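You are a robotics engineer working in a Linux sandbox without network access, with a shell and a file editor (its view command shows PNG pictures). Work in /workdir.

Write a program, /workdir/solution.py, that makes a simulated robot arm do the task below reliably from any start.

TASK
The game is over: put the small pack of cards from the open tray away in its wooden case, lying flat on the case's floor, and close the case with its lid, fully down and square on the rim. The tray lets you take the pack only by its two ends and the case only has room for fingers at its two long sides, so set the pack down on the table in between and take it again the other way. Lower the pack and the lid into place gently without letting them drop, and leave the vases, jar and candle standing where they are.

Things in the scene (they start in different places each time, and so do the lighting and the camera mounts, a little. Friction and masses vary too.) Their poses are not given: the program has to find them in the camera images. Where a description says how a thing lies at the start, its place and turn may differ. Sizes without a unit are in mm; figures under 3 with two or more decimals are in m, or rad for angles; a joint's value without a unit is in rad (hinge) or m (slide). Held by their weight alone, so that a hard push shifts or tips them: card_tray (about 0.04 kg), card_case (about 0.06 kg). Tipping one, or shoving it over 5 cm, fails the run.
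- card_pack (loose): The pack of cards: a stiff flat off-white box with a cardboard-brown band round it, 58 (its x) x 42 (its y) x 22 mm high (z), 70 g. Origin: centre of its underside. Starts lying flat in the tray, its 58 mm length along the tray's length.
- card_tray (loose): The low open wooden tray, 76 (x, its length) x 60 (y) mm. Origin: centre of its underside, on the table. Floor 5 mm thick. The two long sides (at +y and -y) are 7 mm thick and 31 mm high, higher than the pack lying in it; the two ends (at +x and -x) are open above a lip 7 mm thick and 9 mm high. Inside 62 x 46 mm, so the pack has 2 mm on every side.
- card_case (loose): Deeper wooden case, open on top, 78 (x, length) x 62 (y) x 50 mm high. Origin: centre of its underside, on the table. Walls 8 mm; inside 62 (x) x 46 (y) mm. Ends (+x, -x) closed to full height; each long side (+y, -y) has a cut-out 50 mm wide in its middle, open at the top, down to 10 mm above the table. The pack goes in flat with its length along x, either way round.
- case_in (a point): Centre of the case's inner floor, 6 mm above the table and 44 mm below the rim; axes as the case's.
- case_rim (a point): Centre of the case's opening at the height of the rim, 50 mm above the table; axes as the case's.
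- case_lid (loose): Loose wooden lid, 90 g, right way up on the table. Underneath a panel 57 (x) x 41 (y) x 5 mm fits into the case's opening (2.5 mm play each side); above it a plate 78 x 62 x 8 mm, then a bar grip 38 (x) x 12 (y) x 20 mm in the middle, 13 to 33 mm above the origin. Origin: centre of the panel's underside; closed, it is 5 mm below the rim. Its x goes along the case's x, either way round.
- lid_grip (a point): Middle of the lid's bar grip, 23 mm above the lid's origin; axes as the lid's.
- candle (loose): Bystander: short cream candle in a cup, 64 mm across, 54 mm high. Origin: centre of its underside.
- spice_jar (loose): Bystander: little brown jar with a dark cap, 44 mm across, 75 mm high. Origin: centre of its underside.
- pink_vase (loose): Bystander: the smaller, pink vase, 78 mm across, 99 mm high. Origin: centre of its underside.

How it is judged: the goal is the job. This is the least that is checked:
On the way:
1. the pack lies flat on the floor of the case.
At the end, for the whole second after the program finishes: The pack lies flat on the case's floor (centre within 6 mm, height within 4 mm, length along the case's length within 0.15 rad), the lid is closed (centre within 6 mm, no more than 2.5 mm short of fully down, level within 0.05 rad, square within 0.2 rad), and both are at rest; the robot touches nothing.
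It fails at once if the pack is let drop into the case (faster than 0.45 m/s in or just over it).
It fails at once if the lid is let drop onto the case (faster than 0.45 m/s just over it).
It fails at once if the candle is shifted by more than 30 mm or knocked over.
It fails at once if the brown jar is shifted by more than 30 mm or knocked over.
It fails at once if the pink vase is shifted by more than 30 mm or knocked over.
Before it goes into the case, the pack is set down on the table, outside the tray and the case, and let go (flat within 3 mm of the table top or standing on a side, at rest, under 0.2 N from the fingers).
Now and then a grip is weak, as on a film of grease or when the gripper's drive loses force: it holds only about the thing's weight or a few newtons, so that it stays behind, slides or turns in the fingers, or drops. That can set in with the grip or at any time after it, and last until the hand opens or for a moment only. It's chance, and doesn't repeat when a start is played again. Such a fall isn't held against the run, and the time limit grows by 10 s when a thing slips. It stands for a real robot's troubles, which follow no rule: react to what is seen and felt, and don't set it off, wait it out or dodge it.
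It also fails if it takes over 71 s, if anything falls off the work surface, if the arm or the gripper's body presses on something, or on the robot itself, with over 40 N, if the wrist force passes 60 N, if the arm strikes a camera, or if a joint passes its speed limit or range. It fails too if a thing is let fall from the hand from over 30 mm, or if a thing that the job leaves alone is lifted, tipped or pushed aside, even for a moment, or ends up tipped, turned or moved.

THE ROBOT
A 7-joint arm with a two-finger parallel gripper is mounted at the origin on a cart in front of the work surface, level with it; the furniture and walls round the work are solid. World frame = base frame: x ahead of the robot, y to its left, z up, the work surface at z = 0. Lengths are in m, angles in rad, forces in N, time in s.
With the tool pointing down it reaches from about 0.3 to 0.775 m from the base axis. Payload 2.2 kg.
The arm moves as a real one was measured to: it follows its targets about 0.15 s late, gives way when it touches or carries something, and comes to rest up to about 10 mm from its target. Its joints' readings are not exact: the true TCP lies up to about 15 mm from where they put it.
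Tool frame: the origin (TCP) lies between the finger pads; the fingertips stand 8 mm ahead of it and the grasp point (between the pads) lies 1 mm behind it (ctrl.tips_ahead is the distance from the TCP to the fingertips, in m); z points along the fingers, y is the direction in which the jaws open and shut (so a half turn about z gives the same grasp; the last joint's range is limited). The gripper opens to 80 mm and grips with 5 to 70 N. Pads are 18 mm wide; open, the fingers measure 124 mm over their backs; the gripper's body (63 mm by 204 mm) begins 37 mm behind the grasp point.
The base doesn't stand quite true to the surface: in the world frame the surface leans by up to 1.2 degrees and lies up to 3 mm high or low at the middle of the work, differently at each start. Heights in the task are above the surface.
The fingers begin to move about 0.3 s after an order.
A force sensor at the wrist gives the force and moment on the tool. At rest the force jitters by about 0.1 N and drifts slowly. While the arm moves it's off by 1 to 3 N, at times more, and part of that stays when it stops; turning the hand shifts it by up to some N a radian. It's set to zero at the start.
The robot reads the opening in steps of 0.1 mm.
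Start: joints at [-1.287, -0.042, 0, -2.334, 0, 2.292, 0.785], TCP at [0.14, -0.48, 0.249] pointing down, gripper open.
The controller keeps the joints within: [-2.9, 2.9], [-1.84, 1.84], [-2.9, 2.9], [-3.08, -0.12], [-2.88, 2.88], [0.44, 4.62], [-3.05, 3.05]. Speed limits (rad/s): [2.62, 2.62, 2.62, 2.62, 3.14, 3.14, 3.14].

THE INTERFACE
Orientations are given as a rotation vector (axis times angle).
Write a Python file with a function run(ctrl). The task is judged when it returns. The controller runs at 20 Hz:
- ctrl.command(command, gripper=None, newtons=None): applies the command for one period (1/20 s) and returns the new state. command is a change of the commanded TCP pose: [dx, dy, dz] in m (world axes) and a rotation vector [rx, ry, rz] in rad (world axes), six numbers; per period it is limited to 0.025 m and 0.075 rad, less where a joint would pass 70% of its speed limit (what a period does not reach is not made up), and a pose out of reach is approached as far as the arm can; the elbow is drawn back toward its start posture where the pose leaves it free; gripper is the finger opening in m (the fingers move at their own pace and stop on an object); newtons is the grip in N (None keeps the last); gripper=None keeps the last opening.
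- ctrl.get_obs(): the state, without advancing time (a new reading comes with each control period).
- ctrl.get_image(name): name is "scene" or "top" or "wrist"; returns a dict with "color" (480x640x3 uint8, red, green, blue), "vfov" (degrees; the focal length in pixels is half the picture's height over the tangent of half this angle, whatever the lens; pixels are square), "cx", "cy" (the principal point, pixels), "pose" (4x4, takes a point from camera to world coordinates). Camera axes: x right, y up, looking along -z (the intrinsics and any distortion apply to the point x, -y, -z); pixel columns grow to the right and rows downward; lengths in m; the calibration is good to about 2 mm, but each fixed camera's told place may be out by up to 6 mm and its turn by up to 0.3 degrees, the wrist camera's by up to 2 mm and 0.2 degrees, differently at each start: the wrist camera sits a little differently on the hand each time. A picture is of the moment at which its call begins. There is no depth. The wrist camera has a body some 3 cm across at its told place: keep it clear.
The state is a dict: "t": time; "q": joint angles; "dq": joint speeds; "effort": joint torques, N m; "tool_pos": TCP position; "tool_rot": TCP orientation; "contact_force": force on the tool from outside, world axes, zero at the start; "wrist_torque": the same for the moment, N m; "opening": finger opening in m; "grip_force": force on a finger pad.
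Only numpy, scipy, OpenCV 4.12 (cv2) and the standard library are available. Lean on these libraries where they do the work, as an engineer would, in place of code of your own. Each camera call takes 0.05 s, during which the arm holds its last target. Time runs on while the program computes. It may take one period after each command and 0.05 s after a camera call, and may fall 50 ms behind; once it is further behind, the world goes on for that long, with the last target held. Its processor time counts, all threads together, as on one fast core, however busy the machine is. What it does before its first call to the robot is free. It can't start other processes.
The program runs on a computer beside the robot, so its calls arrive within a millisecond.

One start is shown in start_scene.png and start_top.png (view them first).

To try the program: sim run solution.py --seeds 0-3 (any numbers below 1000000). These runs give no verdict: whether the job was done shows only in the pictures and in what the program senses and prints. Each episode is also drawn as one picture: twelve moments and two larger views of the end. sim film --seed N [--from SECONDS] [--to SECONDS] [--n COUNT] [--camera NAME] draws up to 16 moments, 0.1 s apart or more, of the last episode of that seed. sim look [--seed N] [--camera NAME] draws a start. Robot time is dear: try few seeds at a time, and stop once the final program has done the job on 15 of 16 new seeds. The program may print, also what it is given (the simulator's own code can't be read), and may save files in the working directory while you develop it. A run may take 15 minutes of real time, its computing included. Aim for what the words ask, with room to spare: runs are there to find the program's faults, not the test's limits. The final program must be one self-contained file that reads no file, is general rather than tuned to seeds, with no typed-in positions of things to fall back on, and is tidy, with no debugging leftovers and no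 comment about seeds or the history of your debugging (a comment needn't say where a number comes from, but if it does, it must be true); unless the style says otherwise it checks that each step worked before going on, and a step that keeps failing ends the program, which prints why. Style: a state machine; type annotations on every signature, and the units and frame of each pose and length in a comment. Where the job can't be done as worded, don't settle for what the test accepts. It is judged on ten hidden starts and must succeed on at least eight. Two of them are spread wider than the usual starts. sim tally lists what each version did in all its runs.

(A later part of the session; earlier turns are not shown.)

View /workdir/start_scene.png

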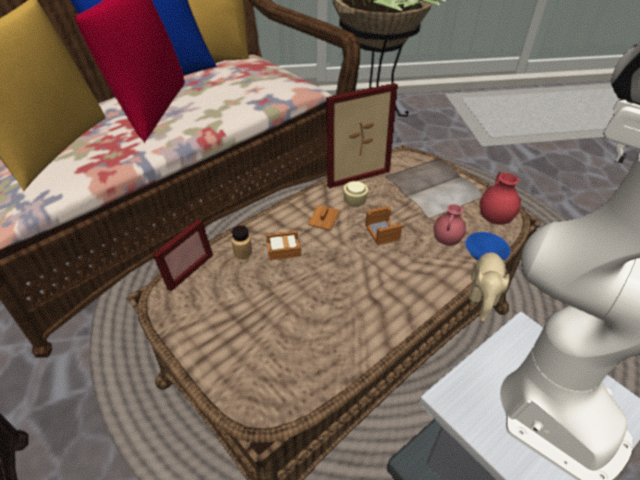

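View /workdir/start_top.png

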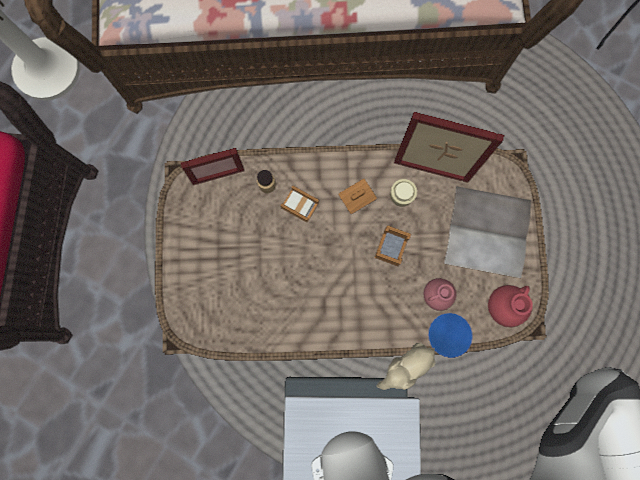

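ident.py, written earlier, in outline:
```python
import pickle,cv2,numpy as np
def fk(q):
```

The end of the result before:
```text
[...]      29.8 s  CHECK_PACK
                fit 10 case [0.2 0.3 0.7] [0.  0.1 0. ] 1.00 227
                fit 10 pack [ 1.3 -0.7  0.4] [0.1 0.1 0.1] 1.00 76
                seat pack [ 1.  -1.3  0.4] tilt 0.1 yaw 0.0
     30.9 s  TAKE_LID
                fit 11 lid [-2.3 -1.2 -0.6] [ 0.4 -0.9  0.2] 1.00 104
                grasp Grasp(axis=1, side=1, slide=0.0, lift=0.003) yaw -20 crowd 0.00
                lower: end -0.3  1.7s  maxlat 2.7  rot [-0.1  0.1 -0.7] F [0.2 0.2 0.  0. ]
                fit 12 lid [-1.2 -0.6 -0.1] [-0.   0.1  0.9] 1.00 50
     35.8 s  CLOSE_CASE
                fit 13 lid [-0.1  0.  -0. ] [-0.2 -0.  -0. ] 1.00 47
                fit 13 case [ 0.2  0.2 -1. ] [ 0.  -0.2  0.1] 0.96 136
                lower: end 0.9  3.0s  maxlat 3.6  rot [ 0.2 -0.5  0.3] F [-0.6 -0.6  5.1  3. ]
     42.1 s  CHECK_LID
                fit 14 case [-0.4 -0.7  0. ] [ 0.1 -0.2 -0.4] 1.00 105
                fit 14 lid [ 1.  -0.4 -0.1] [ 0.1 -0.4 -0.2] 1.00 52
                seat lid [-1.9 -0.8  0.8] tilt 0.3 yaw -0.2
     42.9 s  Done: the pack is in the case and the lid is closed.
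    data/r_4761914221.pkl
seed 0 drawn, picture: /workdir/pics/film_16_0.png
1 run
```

View /workdir/pics/film_16_0.png

```bash
cd /workdir; cat > show.py <<'E'
import sys,pickle,glob
exec(open('solution.py').read())
from ident import plot
SH={s.name:s for s in (PACK,TRAY,CASE,LID)}
def load(a): return pickle.load(open(a if a.endswith('pkl') else sorted(glob.glob('data/r_*'),key=__import__('os').path.getmtime)[int(a)],'rb'))
def view(R,i):
    n,im,o=R['I'][i]; n0,im0,o0=R['I'][0]
    mount=np.linalg.inv(make_pose(o0['tool_pos'],o0['tool_rot']))@im0['pose']
    return View(im,Body(gripper_shape(o['opening']),im['pose']@np.linalg.inv(mount)) if n=='wrist' else None)
def pics(R,idx):
    outs=[]
    for i in idx:
        v=view(R,i); o=np.ascontiguousarray(R['I'][i][1]['color'][...,::-1]).copy(); last={}
        for f in R['F']:
            if f[0]==i: last[f[1]]=f
        for f in last.values():
            l=outline(v,Body(SH[f[1]],f[3]),[Body(SH[n],p) for n,p in f[4]])
            if len(l.pixels):
                off,ok=find_edges(v,l,3)
                for p,k in zip(l.pixels,ok&(np.abs(off)<1.3)): cv2.circle(o,tuple(p.round().astype(int)),1,(0,255,0) if k else (0,0,255),-1)
        cv2.putText(o,'%d t=%.1f'%(i,R['I'][i][2]['t']),(5,20),0,.7,(255,255,255),2); outs.append(o)
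    while len(outs)%3: outs.append(0*o)
    cv2.imwrite('m.png',np.vstack([np.hstack(outs[k:k+3]) for k in range(0,len(outs),3)]))
def curves(R,t0=0,t1=99):
    L=[l for l in R['L'] if t0<=l['t']<=t1];t=np.array([l['t'] for l in L]);g=lambda k:np.array([l[k] for l in L])
    e=np.array([difference(l['ref'],make_pose(l['tool_pos'],l['tool_rot'])) for l in L])
    plot([([g('tool_pos')[:,2]-.07],.07),([e[:,0],e[:,1]],.005),([e[:,2]],.01),(list(e[:,3:].T),.03),(list(g('contact_force').T),8),([g('opening')*1e3-40,g('grip_force')-40],42)],'m2.png',t)
if __name__=='__main__':
    R=load(sys.argv[1]); 
    if sys.argv[2]!='-': pics(R,eval(sys.argv[2]))
    curves(R,*map(float,sys.argv[3:]))
E
python3 show.py -1 "[3,4,6,8,9,10,12,13,14]"
```

View /workdir/m.png

View /workdir/m2.png

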